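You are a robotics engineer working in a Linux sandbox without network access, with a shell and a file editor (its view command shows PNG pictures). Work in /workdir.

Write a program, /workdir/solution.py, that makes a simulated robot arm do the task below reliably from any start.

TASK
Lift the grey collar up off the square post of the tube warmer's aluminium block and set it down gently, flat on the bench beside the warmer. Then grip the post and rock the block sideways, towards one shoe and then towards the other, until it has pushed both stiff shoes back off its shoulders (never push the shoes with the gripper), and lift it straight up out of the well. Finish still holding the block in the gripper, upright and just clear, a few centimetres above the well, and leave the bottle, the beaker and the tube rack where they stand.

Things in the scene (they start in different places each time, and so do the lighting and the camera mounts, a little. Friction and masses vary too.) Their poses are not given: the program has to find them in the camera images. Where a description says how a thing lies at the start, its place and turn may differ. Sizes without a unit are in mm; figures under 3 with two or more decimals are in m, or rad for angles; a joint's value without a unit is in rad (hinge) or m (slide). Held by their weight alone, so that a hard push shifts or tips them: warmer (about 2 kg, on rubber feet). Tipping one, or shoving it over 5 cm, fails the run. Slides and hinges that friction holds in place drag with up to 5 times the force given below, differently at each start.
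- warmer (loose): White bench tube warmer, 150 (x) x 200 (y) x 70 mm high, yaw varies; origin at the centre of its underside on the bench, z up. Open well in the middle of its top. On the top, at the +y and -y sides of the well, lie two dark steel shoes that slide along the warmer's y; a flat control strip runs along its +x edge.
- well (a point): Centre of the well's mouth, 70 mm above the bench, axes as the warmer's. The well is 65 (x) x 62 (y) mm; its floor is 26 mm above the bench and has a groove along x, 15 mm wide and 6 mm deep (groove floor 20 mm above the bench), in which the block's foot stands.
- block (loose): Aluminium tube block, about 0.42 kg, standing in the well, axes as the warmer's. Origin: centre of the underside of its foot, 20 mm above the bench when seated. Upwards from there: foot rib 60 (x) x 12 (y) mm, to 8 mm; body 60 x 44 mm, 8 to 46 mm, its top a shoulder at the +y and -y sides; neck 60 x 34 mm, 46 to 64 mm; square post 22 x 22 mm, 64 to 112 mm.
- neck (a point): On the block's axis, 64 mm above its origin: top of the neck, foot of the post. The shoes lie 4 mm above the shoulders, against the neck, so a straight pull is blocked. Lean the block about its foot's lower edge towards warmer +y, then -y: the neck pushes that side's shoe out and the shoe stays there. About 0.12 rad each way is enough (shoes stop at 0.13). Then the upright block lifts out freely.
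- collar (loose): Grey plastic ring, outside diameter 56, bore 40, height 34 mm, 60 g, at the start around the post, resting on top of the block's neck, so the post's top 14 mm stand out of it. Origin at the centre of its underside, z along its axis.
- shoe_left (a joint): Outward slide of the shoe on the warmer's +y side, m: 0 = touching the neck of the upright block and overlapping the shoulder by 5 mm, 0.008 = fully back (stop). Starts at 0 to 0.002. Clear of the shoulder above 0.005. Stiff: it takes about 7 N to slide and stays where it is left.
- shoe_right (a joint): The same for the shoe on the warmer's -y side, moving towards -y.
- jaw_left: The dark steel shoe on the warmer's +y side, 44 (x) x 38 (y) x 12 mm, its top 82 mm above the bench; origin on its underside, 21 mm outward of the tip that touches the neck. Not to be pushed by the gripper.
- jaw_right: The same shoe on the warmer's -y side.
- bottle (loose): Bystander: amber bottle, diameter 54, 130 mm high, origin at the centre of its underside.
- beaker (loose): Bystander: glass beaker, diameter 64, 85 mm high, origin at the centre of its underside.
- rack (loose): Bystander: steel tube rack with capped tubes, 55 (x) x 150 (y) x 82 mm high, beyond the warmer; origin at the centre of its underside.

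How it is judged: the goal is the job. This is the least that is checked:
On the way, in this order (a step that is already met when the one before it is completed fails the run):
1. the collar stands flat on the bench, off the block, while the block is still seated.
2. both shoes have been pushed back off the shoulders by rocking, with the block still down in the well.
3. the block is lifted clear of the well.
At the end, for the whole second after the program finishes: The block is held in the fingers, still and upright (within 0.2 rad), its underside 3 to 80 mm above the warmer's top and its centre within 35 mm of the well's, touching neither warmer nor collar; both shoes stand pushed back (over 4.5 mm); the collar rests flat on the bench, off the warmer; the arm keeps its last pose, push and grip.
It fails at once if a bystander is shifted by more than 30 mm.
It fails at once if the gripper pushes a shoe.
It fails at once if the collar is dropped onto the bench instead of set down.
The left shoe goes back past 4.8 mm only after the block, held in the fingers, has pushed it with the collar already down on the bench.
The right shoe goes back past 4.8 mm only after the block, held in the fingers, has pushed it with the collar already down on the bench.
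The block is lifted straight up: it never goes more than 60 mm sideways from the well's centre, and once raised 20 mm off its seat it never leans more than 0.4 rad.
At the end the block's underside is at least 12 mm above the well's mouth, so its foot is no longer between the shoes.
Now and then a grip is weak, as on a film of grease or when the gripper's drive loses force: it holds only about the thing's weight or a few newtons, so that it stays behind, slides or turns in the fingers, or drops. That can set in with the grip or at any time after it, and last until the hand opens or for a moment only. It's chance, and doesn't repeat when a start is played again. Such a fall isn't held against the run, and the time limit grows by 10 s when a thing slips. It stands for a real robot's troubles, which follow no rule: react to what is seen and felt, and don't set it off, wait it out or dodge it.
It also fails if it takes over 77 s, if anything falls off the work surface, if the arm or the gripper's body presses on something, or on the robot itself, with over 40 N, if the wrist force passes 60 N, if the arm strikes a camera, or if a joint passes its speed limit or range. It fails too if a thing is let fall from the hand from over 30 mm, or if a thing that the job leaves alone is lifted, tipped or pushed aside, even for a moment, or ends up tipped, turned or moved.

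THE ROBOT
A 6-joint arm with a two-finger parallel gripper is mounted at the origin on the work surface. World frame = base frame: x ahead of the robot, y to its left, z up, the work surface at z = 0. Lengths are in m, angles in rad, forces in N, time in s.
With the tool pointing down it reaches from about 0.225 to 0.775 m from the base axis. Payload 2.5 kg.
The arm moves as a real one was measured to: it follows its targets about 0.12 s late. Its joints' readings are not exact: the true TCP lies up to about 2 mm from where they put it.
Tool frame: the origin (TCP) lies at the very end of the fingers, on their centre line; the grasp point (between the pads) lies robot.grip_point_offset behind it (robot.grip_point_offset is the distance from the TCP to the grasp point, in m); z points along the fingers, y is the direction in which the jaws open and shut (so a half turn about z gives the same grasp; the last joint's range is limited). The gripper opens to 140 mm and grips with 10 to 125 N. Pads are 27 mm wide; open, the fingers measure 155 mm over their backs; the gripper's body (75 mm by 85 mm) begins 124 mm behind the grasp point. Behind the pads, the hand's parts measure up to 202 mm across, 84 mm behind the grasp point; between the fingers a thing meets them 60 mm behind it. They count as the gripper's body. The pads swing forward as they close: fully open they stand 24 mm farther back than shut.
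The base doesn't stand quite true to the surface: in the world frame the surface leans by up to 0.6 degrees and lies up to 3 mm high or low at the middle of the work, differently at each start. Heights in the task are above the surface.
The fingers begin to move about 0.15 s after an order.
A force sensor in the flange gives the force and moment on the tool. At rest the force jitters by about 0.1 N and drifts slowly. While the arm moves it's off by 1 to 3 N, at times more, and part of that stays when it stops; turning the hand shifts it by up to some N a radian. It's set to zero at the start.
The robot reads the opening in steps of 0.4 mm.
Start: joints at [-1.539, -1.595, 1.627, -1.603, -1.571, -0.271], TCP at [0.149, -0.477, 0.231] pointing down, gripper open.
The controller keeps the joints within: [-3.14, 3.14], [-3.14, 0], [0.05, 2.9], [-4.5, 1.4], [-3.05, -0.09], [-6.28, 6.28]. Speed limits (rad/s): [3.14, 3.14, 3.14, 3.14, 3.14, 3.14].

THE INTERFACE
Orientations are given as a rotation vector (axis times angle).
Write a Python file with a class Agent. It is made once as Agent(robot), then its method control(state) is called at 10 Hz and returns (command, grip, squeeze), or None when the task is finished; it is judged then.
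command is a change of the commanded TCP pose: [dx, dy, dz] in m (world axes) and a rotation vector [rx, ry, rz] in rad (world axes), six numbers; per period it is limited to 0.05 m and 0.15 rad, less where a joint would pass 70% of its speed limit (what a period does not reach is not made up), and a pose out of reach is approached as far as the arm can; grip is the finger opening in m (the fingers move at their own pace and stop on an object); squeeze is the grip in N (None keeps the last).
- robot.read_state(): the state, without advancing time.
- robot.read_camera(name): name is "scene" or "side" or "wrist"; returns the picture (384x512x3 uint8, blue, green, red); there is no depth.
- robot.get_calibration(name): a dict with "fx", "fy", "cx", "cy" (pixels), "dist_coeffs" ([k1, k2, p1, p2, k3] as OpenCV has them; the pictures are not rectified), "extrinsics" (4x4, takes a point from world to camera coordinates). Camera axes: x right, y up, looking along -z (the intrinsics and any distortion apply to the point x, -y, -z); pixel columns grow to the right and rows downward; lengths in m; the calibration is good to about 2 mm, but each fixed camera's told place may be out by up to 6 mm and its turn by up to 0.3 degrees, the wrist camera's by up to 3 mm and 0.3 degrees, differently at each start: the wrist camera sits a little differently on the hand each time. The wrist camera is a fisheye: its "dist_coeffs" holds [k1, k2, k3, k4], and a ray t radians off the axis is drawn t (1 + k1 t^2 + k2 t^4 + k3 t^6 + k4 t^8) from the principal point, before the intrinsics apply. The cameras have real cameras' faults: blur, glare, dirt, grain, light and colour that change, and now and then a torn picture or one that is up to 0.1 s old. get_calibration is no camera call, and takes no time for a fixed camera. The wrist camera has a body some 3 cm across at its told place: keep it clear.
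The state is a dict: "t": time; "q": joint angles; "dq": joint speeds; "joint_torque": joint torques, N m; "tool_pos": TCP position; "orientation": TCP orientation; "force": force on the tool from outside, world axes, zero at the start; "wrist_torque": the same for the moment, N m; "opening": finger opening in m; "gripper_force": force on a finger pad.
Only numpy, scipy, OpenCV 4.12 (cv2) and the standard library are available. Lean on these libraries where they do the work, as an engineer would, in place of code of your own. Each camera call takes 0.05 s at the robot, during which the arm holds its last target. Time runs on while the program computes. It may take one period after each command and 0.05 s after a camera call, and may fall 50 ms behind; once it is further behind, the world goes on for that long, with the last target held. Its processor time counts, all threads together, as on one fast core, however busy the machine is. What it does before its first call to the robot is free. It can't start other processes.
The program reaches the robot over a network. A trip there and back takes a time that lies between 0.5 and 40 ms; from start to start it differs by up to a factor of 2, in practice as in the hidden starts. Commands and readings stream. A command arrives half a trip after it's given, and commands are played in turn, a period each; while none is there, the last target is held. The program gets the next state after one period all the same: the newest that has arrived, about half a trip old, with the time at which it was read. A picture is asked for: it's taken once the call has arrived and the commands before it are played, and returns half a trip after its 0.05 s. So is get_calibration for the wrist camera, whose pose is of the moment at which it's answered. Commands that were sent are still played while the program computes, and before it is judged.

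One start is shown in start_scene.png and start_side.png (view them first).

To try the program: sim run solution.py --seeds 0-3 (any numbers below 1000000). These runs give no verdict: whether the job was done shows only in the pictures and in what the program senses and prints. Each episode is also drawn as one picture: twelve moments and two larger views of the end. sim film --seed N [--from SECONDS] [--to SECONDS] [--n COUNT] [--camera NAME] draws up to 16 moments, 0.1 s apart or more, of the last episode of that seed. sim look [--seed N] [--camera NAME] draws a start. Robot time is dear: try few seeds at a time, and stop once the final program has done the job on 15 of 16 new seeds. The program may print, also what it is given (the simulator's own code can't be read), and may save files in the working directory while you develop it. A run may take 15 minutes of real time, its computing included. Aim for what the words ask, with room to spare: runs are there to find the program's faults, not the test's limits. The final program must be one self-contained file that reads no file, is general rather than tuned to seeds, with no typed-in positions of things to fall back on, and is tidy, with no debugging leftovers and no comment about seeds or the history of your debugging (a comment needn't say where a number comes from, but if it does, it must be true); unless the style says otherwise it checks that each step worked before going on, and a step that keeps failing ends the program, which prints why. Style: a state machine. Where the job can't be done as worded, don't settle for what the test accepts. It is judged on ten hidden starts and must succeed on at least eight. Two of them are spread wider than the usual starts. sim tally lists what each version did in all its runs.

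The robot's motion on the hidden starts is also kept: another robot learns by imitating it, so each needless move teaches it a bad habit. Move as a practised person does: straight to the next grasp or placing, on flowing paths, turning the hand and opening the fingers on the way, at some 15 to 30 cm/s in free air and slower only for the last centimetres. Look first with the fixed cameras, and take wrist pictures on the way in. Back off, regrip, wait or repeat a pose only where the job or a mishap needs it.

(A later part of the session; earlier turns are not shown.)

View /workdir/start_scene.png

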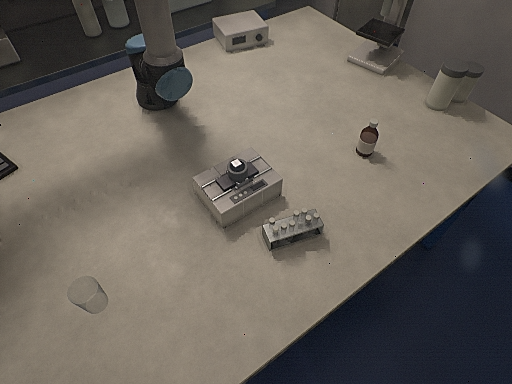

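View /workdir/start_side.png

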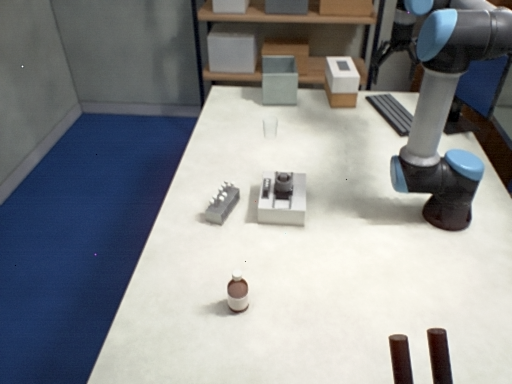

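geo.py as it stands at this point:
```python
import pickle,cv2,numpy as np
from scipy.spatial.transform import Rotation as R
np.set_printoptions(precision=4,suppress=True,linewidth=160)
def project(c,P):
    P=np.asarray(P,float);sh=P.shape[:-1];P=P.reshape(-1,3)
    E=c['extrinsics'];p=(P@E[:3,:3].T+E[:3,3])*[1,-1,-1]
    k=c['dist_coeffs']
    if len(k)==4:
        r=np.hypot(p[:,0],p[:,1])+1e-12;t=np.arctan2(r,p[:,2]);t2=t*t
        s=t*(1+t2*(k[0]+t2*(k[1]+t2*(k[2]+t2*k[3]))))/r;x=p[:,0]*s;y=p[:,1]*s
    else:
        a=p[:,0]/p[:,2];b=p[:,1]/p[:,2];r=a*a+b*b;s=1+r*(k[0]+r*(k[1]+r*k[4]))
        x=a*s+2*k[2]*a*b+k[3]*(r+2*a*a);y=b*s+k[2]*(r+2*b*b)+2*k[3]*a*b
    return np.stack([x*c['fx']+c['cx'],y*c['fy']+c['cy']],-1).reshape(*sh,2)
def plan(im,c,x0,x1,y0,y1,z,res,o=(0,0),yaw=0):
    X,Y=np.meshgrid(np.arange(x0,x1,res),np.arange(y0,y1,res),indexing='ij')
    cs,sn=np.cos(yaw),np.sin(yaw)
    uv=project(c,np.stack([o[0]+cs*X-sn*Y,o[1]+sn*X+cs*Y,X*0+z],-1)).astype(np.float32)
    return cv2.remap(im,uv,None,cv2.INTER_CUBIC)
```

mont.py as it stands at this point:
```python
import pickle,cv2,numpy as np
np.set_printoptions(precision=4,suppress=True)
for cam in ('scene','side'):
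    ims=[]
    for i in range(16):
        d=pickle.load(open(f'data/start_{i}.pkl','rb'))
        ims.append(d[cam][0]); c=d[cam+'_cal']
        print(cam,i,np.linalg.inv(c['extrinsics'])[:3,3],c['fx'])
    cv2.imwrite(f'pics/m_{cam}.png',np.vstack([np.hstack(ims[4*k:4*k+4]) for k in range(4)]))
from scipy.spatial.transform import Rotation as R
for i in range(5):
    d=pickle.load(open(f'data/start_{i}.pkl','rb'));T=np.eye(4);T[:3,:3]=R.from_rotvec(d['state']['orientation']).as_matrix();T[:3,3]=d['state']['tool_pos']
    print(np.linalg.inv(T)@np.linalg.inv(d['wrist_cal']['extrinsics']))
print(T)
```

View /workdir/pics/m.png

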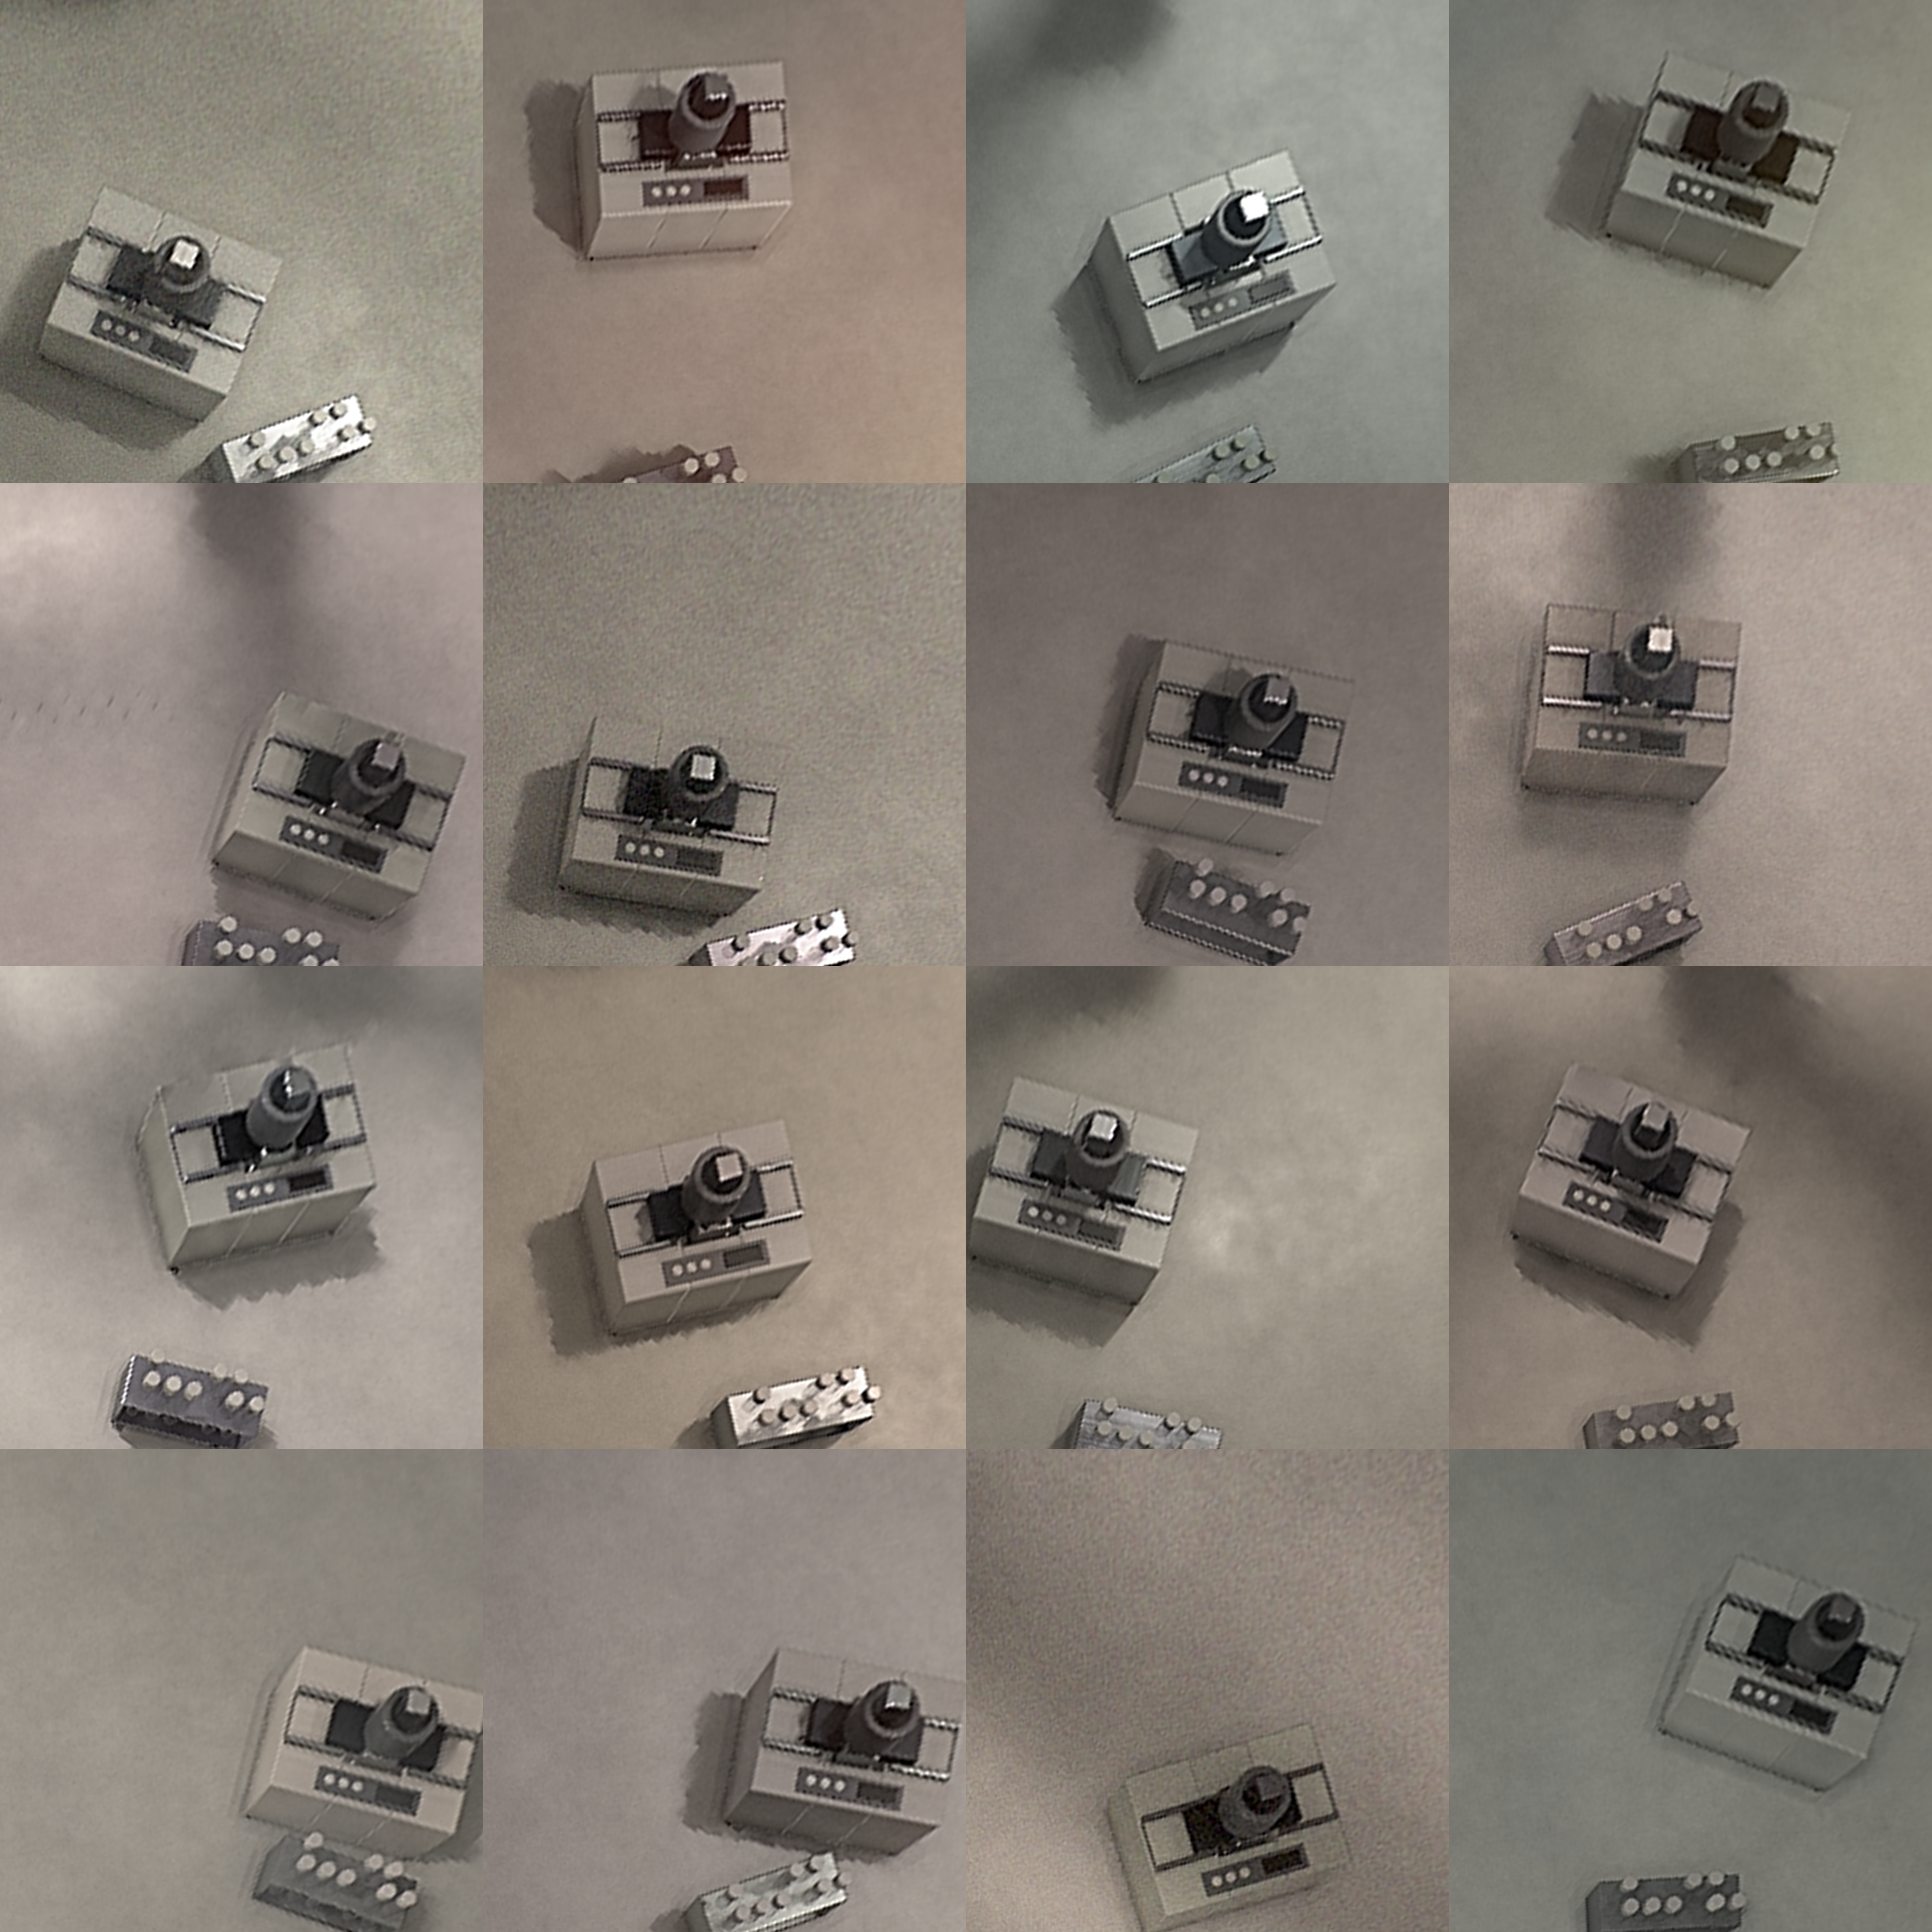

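```bash
cd /workdir; cat > coarse.py <<'E'
from geo import *
import time
def template(cam_local,yaw,res,n=56):
    im=np.ones((2*n*2+2,2*n*2+2),np.float32)
    cs,sn=np.cos(yaw),np.sin(yaw)
    def poly(pts,z,v):
        p=np.asarray(pts,float)@np.array([[cs,sn],[-sn,cs]])
        p=cam_local[:2]+(p-cam_local[:2])*(cam_local[2]-.07)/(cam_local[2]-np.asarray(z,float).reshape(-1,1))
        q=(p[:,::-1]/res*2+2*n+.5)*16
        cv2.fillConvexPoly(im,cv2.convexHull(np.round(q).astype(np.int32)),v,shift=4)
    def rect(x0,x1,y0,y1): return [(x0,y0),(x1,y0),(x1,y1),(x0,y1)]
    poly(rect(.043,.067,-.055,.055),.07,.55);poly(rect(.047,.063,.007,.048),.07,.3)
    for s in(-1,1): poly(rect(s*.023,s*.028,-.095,.095),.073,.55)
    poly(rect(-.022,.022,-.055,.055)*2,[.07]*4+[.082]*4,.25)
    a=np.linspace(0,6.28,16);c=list(.028*np.stack([np.cos(a),np.sin(a)],1))
    poly(c*2,[.084]*16+[.118]*16,.45)
    return cv2.resize(im,None,fx=.5,fy=.5,interpolation=cv2.INTER_AREA)
def band(g): return cv2.GaussianBlur(g,(0,0),.8)-cv2.GaussianBlur(g,(0,0),5)
def coarse(im,c):
    res=.0025;x0,y0=.18,-.42
    g=np.log(cv2.cvtColor(im,cv2.COLOR_BGR2GRAY).astype(np.float32)+8)
    P=band(plan(cv2.GaussianBlur(g,(0,0),.6),c,x0,.88,y0,.42,.07,res))
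    cam=np.linalg.inv(c['extrinsics'])[:3,3];out=[]
    for yaw in np.arange(-1.2,1.2,.06):
        T=band(np.log(template(cam-[.53,0,0],yaw,res,42)))
        s=cv2.matchTemplate(P,T,cv2.TM_CCOEFF_NORMED);_,m,_,l=cv2.minMaxLoc(s)
        out.append((m,x0+(l[1]+42)*res,y0+(l[0]+42)*res,yaw))
    b=max(out);far=[o[0] for o in out if np.hypot(o[1]-b[1],o[2]-b[2])>.05]
    return np.array(b),max(far+[0])
if __name__=='__main__':
  ims=[]
  for i in range(16):
    d=pickle.load(open(f'data/start_{i}.pkl','rb'));t=time.process_time()
    b,f=coarse(d['scene'][0],d['scene_cal']);print(b,f,time.process_time()-t)
    ims.append(plan(d['scene'][0],d['scene_cal'],-.12,.12,-.12,.12,.07,.0008,b[1:3],b[3])[:300,:300])
  cv2.imwrite(f'pics/m.png',np.vstack([np.hstack(ims[4*k:4*k+4]) for k in range(4)]))
E
python3 coarse.py
(sed -n '1,$p' geo.py; sed -n '2,/^if __name/p' coarse.py | head -n -1; cat <<'E'
def down(yaw): return R.from_euler('z',yaw)*R.from_euler('x',np.pi)
class Agent:
    def __init__(s,r): s.r=r;s.g=s.run();s.log=[];s.pics=[];s.grip=.14;s.sq=30
    def control(s,st):
        s.st=st
        try: c=next(s.g)
        except StopIteration:
            pickle.dump((s.log,s.pics,s.b),open(f'/workdir/data/p1_{s.b[1]:.3f}_{s.b[2]:.3f}.pkl','wb'));return None
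        s.log.append((st,s.p.copy(),s.R.as_rotvec(),s.grip))
        return c,s.grip,s.sq
    def to(s,p,Q):
        c=np.r_[p-s.p,(Q*s.R.inv()).as_rotvec()];s.p=np.array(p);s.R=Q;return c
    def move(s,p,Q,T):
        n=int(T*10);p0=s.p;R0=s.R;w=(Q*R0.inv()).as_rotvec()
        for k in range(1,n+1):
            u=k/n;u=u*u*(3-2*u);yield s.to(p0+(np.array(p)-p0)*u,R.from_rotvec(w*u)*R0)
    def wait(s,n):
        for _ in range(n): yield np.zeros(6)
    def pic(s,cams=('wrist',)):
        for n in cams: s.pics.append((n,s.r.read_camera(n),s.r.get_calibration(n),s.r.read_state()))
    def run(s):
        s.p=s.st['tool_pos'].copy();s.R=R.from_rotvec(s.st['orientation'])
        s.pic(('scene','side'));b,_=coarse(s.pics[0][1],s.pics[0][2]);s.b=b;print(b)
        Q=down(b[3]);s.grip=.09
        yield from s.move([b[1],b[2],.23],Q,3);yield from s.wait(4);s.pic()
        for z in (.18,.14):
            yield from s.move([b[1],b[2],z],Q,.6);yield from s.wait(4);s.pic()
        s.pic(('scene','side'))
        yield from s.move([b[1],b[2],.16],Q,.6)
        for g in(.056,.022,0):
            s.grip=g;yield from s.wait(9);s.pic()
E
) > p1.py; sim run p1.py --seeds 0-3
```

View /workdir/pics/m.png

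```text
[ 0.5463  0.6025 -0.0825 -0.42  ] 0.2544039487838745 0.4894565639999999
[ 0.7183  0.4425 -0.035   0.06  ] 0.27514904737472534 0.43729317499999976
[0.3812 0.5625 0.015  0.36  ] 0.27947646379470825 0.495230571
[ 0.738   0.455   0.0475 -0.3   ] 0.2958033084869385 0.4365944640000001
[ 0.636   0.6225  0.115  -0.36  ] 0.2709648907184601 0.45439319199999995
[ 0.566   0.6325 -0.0475 -0.18  ] 0.23162329196929932 0.47965017900000007
[ 0.6249  0.56    0.0375 -0.24  ] 0.2467976212501526 0.4715672980000001
[ 0.4323  0.51   -0.0575 -0.06  ] 0.27832746505737305 0.4647081479999997
[0.7355 0.475  0.025  0.24  ] 0.3261696398258209 0.40786642299999976
[ 0.5841  0.555  -0.0225  0.24  ] 0.24591103196144104 0.45577483299999955
[ 0.4903  0.515  -0.1275 -0.3   ] 0.2584560513496399 0.4194371959999996
[ 0.622   0.5025 -0.0575 -0.36  ] 0.3438468873500824 0.4172208350000002
[ 0.6034  0.6025  0.1475 -0.24  ] 0.2684496343135834 0.47872450300000047
[ 0.4849  0.5975  0.14   -0.18  ] 0.21722912788391113 0.5017287140000004
[0.7242 0.6825 0.0325 0.3   ] 0.23921442031860352 0.43062393499999985
[ 0.7377  0.515   0.1175 -0.36  ] 0.3241848349571228 0.47165198000000075
seed 0: ran (10.8 s, 0.06 s of it while the program computed)
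  peaks (forces smoothed over 0.04 s; joint_speed as a share of its limit): {'wrist_N': 0.68, 'joint_speed': 0.21}
  printed:
    [ 0.5463  0.6025 -0.0825 -0.42  ]
seed 1: ran (10.71 s, 0.05 s of it while the program computed)
  peaks (forces smoothed over 0.04 s; joint_speed as a share of its limit): {'wrist_N': 0.67, 'joint_speed': 0.25}
  printed:
    [0.3812 0.5625 0.015  0.36  ]
seed 2: ran (10.74 s, 0.07 s of it while the program computed)
  peaks (forces smoothed over 0.04 s; joint_speed as a share of its limit): {'wrist_N': 0.67, 'joint_speed': 0.26}
  printed:
    [ 0.738   0.455   0.0475 -0.3   ]
seed 3: ran (10.71 s, 0.06 s of it while the program computed)
  peaks (forces smoothed over 0.04 s; joint_speed as a share of its limit): {'wrist_N': 0.67, 'joint_speed': 0.21}
  printed:
    [ 0.7183  0.4425 -0.035   0.06  ]
seed 0 drawn, picture: /workdir/pics/film_20_0.png
seed 1 drawn, picture: /workdir/pics/film_20_1.png
seed 2 drawn, picture: /workdir/pics/film_20_2.png
seed 3 drawn, picture: /workdir/pics/film_20_3.png
4 run
```

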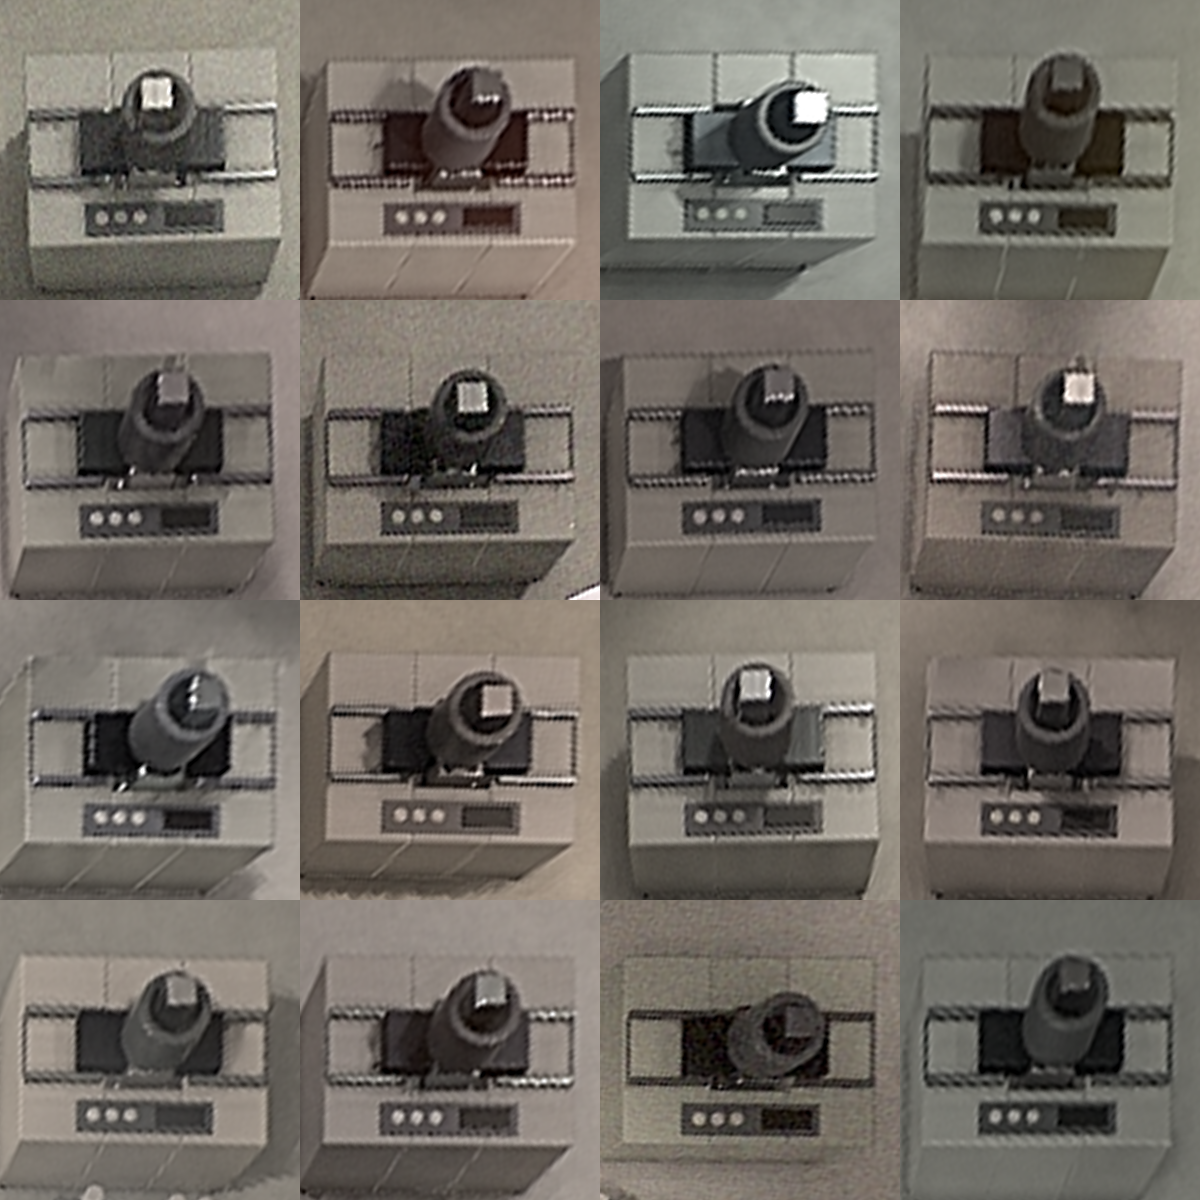

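```bash
cd /workdir; python3 - <<'E'
from geo import *
import glob
rows=[]
for f in sorted(glob.glob('data/p1_*')):
    log,pics,b=pickle.load(open(f,'rb'))
    w=[p for p in pics if p[0]=='wrist']
    rows.append(np.hstack([w[i][1] for i in (0,2,3,4)]))
cv2.imwrite('pics/m.png',np.vstack(rows))
cv2.imwrite('pics/m2.png',np.hstack([plan(p[1],p[2],-.11,.11,-.12,.12,.07,.0003,b[1:3],b[3]) for p in (w[0],w[2])]))
for st,p,r,g in log[::2]: print(round(st['t'],2),p,st['tool_pos']-p,st['force'],st['wrist_torque'],g,round(st['opening'],4),st['gripper_force'])
E
```

View /workdir/pics/m.png

View /workdir/pics/m2.png

```text
0.0 [ 0.1506 -0.476   0.2312] [-0.0015 -0.0013  0.    ] [0. 0. 0.] [-0.     -0.0004  0.0002] 0.09 0.1399 0.0
0.38 [ 0.1618 -0.4662  0.2312] [-0.0113 -0.0098  0.    ] [-0.9107 -0.5732 -0.0799] [-0.0632  0.0537 -0.0065] 0.09 0.1339 0.0
0.58 [ 0.1827 -0.448   0.2311] [-0.0225 -0.0196 -0.    ] [-2.0391  0.0027 -1.0456] [-0.0428  0.0843  0.0008] 0.09 0.0903 0.0
0.78 [ 0.2116 -0.4228  0.231 ] [-0.032  -0.0281  0.0001] [-2.0707  0.293   0.1676] [-0.0161  0.0723  0.0049] 0.09 0.0899 0.0
0.98 [ 0.247  -0.392   0.2309] [-0.0396 -0.0348  0.0001] [-1.5499 -0.5237 -0.9225] [-0.0254  0.057   0.0077] 0.09 0.0899 0.0
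1.18 [ 0.2873 -0.357   0.2308] [-0.0454 -0.04    0.0001] [-1.1661 -0.1971 -0.2048] [0.0026 0.0788 0.0107] 0.09 0.0899 0.0
1.38 [ 0.3307 -0.3191  0.2307] [-0.0493 -0.0436  0.0002] [-1.1471  1.5253 -0.3479] [0.0137 0.0736 0.005 ] 0.09 0.0899 0.0
1.58 [ 0.3758 -0.2799  0.2306] [-0.0514 -0.0455  0.0002] [-1.8796  0.8149  0.1356] [-0.0027  0.0738  0.0062] 0.09 0.0899 0.0
1.78 [ 0.4209 -0.2406  0.2305] [-0.0517 -0.0459  0.0002] [-4.2649  0.5334 -0.2603] [0.0114 0.0923 0.0123] 0.09 0.0899 0.0
1.98 [ 0.4643 -0.2028  0.2304] [-0.0502 -0.0445  0.0002] [-2.7887 -0.5394 -0.343 ] [0.0046 0.0929 0.0121] 0.09 0.0899 0.0
2.18 [ 0.5046 -0.1678  0.2303] [-0.0468 -0.0415  0.0002] [-4.1659  0.0282 -0.3239] [0.0119 0.1017 0.0173] 0.09 0.0899 0.0
2.38 [ 0.54   -0.1369  0.2302] [-0.0415 -0.0367  0.0002] [-4.1468 -0.5685 -0.9799] [0.0296 0.1168 0.0243] 0.09 0.0899 0.0
2.58 [ 0.5689 -0.1117  0.2301] [-0.0344 -0.0304  0.0002] [-3.7518 -0.2095 -0.098 ] [0.0282 0.0915 0.0203] 0.09 0.0899 0.0
2.78 [ 0.5898 -0.0936  0.23  ] [-0.0254 -0.0224  0.0002] [-3.0277 -0.3428 -1.5811] [0.0207 0.1131 0.0247] 0.09 0.0899 0.0
2.98 [ 0.601  -0.0838  0.23  ] [-0.0145 -0.0128  0.    ] [-4.2639 -0.9766 -0.1237] [0.0258 0.1182 0.0309] 0.09 0.0899 0.0
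3.18 [ 0.6025 -0.0825  0.23  ] [-0.0033 -0.0029  0.    ] [-4.2346 -1.0658 -0.3871] [0.0184 0.0994 0.0279] 0.09 0.0899 0.0
3.38 [ 0.6025 -0.0825  0.23  ] [-0.0002 -0.0001 -0.    ] [-4.8155 -1.0388 -0.2645] [-0.0182  0.1558  0.0271] 0.09 0.0899 0.0
3.58 [ 0.6025 -0.0825  0.2263] [ 0.     -0.      0.0037] [-5.0256 -1.104  -0.0349] [-0.0197  0.1727  0.0279] 0.09 0.0899 0.0
3.87 [ 0.6025 -0.0825  0.205 ] [ 0.0001 -0.0001  0.0217] [-4.5668 -0.9626  0.5811] [-0.0266  0.1672  0.0282] 0.09 0.0899 0.0
4.07 [ 0.6025 -0.0825  0.1837] [ 0.0001 -0.      0.0248] [-4.455  -0.896   1.0854] [-0.0079  0.1479  0.0268] 0.09 0.0899 0.0
4.27 [ 0.6025 -0.0825  0.18  ] [-0.      0.      0.0072] [-4.0638 -1.3911 -0.7481] [-0.0265  0.1458  0.02  ] 0.09 0.0899 0.0
4.47 [ 0.6025 -0.0825  0.18  ] [-0.      0.      0.0003] [-4.4926 -0.7761 -0.5462] [-0.0239  0.1476  0.0238] 0.09 0.0899 0.0
4.67 [ 0.6025 -0.0825  0.177 ] [-0.    -0.     0.003] [-4.5294 -1.1451 -0.1142] [-0.0209  0.1523  0.0248] 0.09 0.0899 0.0
4.95 [ 0.6025 -0.0825  0.16  ] [ 0.0001 -0.      0.0173] [-4.3286 -0.5831  0.2444] [-0.0146  0.1601  0.0226] 0.09 0.0899 0.0
5.15 [ 0.6025 -0.0825  0.143 ] [ 0.0001 -0.      0.0198] [-5.7582 -1.2938 -0.3727] [-0.018   0.1629  0.0305] 0.09 0.0899 0.0
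5.35 [ 0.6025 -0.0825  0.14  ] [-0.0001  0.      0.0058] [-4.3834 -0.4854  0.162 ] [-0.0116  0.1517  0.0273] 0.09 0.0899 0.0
5.55 [ 0.6025 -0.0825  0.14  ] [-0.0001  0.      0.0002] [-4.2291 -1.0504  0.2077] [-0.021   0.1468  0.0225] 0.09 0.0899 0.0
5.75 [ 0.6025 -0.0825  0.1415] [-0.     -0.     -0.0015] [-4.3171 -1.0749 -0.1836] [-0.0283  0.1478  0.0238] 0.09 0.0899 0.0
6.16 [ 0.6025 -0.0825  0.15  ] [-0.      0.     -0.0087] [-4.51   -0.6195 -0.556 ] [-0.0163  0.1556  0.0284] 0.09 0.0899 0.0
6.36 [ 0.6025 -0.0825  0.1585] [-0.     -0.     -0.0099] [-4.2235 -0.9372 -0.4312] [-0.0227  0.1419  0.0265] 0.09 0.0899 0.0
6.56 [ 0.6025 -0.0825  0.16  ] [ 0.0001 -0.     -0.0029] [-5.1042 -1.3808 -0.4273] [-0.0183  0.1613  0.0309] 0.056 0.0899 0.0
6.76 [ 0.6025 -0.0825  0.16  ] [ 0.0001 -0.     -0.0001] [-4.4907 -0.4134 -0.5087] [-0.0137  0.1496  0.0261] 0.056 0.0839 0.0
6.96 [ 0.6025 -0.0825  0.16  ] [ 0. -0.  0.] [-4.6371 -0.2789 -0.6793] [-0.0035  0.1564  0.0334] 0.056 0.0559 0.0
7.16 [ 0.6025 -0.0825  0.16  ] [ 0.  0. -0.] [-4.582  -0.23   -0.5686] [-0.0029  0.158   0.0282] 0.056 0.0559 0.0
7.36 [ 0.6025 -0.0825  0.16  ] [ 0. -0.  0.] [-4.5147 -0.4163 -0.741 ] [-0.0031  0.1634  0.0319] 0.056 0.0559 0.0
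7.63 [ 0.6025 -0.0825  0.16  ] [ 0. -0.  0.] [-4.5433 -0.4188 -0.473 ] [-0.0052  0.1618  0.0333] 0.022 0.0559 0.0
7.83 [ 0.6025 -0.0825  0.16  ] [-0. -0. -0.] [-4.6708 -0.3242 -0.4978] [-0.0061  0.1588  0.0254] 0.022 0.0254 0.0
8.03 [ 0.6025 -0.0825  0.16  ] [ 0. -0.  0.] [-4.6509 -0.4634 -0.671 ] [-0.006   0.1568  0.0302] 0.022 0.022 0.0
8.23 [ 0.6025 -0.0825  0.16  ] [-0. -0.  0.] [-4.3487 -0.2635 -0.515 ] [-0.0109  0.1532  0.0324] 0.022 0.022 0.0
8.43 [ 0.6025 -0.0825  0.16  ] [ 0. -0.  0.] [-4.5811 -0.4118 -0.5809] [-0.0053  0.1563  0.033 ] 0 0.022 0.0
8.72 [ 0.6025 -0.0825  0.16  ] [ 0. -0.  0.] [-4.4698 -0.3585 -0.5729] [-0.0068  0.158   0.0372] 0 0.016 0.0
8.92 [ 0.6025 -0.0825  0.16  ] [ 0. -0.  0.] [-4.6092 -0.3599 -0.6348] [0.0002 0.1615 0.033 ] 0 0.0 0.0
9.12 [ 0.6025 -0.0825  0.16  ] [ 0. -0.  0.] [-4.5134 -0.4379 -0.7476] [-0.0044  0.1585  0.0335] 0 0.0 0.0
9.32 [ 0.6025 -0.0825  0.16  ] [ 0. -0.  0.] [-4.5261 -0.3426 -0.7252] [-0.0026  0.1609  0.0303] 0 0.0 0.0
```

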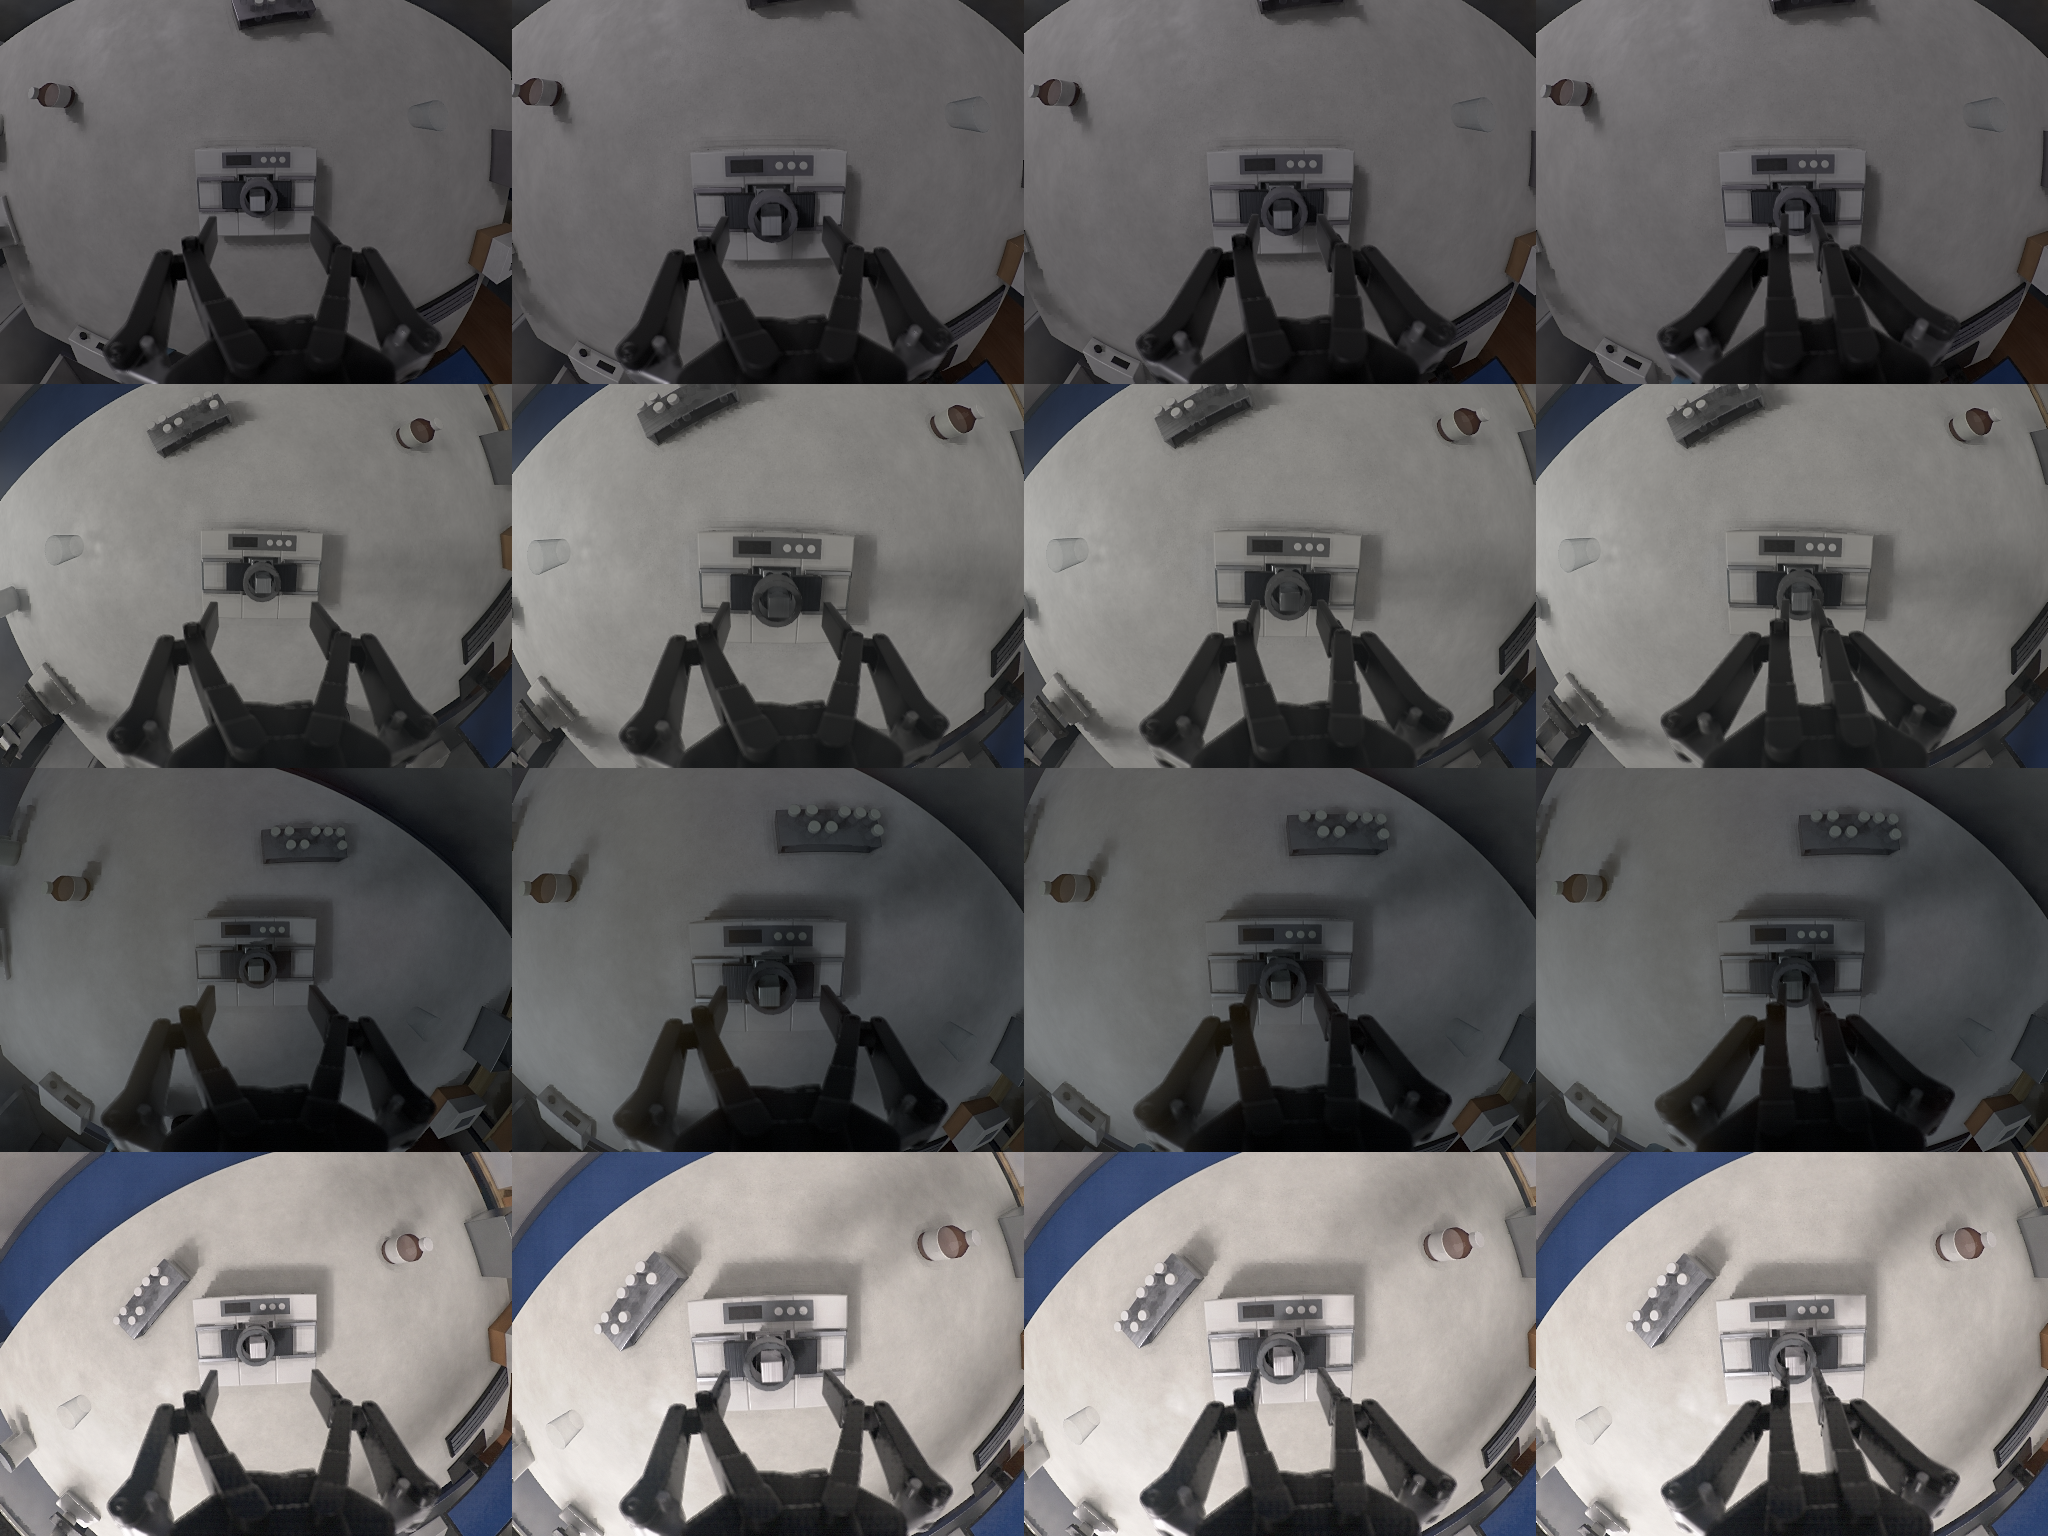

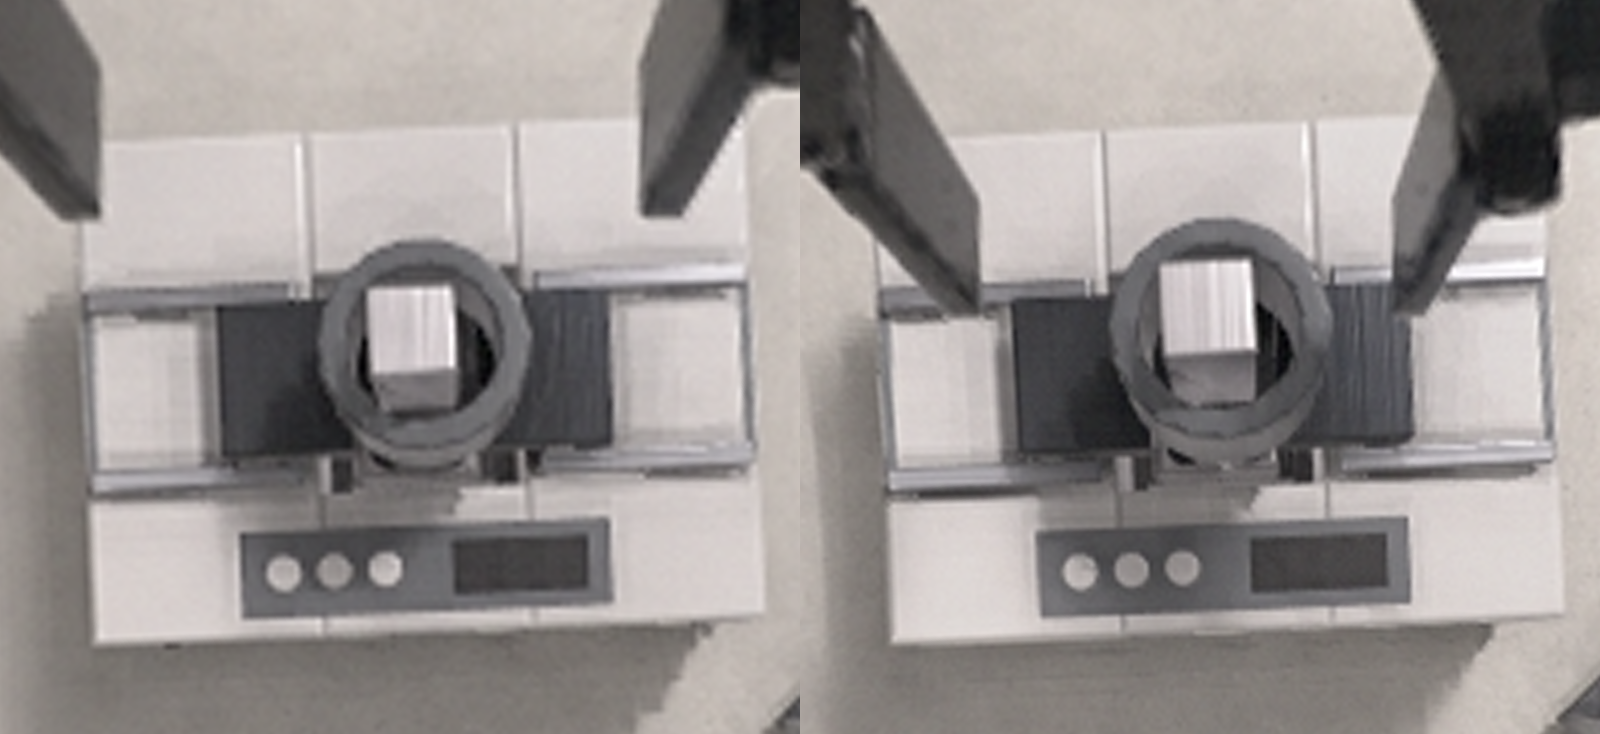

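```bash
cd /workdir; cat > edge.py <<'E'
from geo import *
from scipy.optimize import least_squares
import glob
def loggrey(im): return cv2.GaussianBlur(np.log(cv2.cvtColor(im,cv2.COLOR_BGR2GRAY).astype(np.float32)+6),(0,0),.6)
def lin(im): return cv2.GaussianBlur(cv2.cvtColor(im,cv2.COLOR_BGR2GRAY).astype(np.float32),(0,0),.6)
def W(p,P): return R.from_euler('z',p[3]).apply(P)+p[:3]
def measure(g,c,A,B,N,reach,pol):
    # A,B ends; N normal; returns uv, n2d, strength
    P=np.linspace(A,B,9);uv=project(c,P);tn=project(c,P+(B-A)*.01)-uv;tn/=np.linalg.norm(tn,axis=1)[:,None]
    n=np.c_[-tn[:,1],tn[:,0]];n*=np.sign(((project(c,P+N*.001)-uv)*n).sum(1))[:,None]
    s=np.arange(-reach,reach+.01,.25)
    prof=cv2.remap(g,(uv[:,None]+s[None,:,None]*n[:,None]).astype(np.float32),None,cv2.INTER_CUBIC).mean(0)
    d=np.gradient(prof);d=d*pol if pol else abs(d);k=np.clip(d.argmax(),1,len(s)-2)
    o=s[k]+.25*np.clip(.5*(d[k-1]-d[k+1])/(d[k-1]-2*d[k]+d[k+1]-1e-9),-1,1)
    return uv[4]+o*n[4],n[4],d[k]*4
E
python3 - <<'E'
from edge import *
ims=[]
for f in sorted(glob.glob('data/p1_*')):
    log,pics,b=pickle.load(open(f,'rb'))
    w=[p for p in pics if p[0]=='wrist']
    row=[]
    for p in (w[0],w[3],w[4]):
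        st=p[3];T=np.eye(4);T[:3,:3]=R.from_rotvec(st['orientation']).as_matrix();T[:3,3]=st['tool_pos']
        c=dict(p[2]);c['extrinsics']=c['extrinsics']@T
        im=p[1][190:270,185:345].astype(float);im=np.clip(im/np.percentile(im,98)*255,0,255).astype(np.uint8)
        im=cv2.resize(im,None,fx=4,fy=4,interpolation=cv2.INTER_CUBIC)
        o=st['opening']/2;zz={90:-.008,56:-.003,22:-.0005}[round(o*2000)]
        for s in(-1,1):
            for x in(-.0135,.0135):
                for z in (zz,-.03):
                    u=(project(c,[x,s*o,z])-[185,190]+.5)*4-.5;cv2.circle(im,tuple(u.astype(int)),2,(0,0,255),-1)
        row.append(im)
    ims.append(np.hstack(row))
cv2.imwrite('pics/m.png',np.vstack(ims))
E
```

View /workdir/pics/m.png

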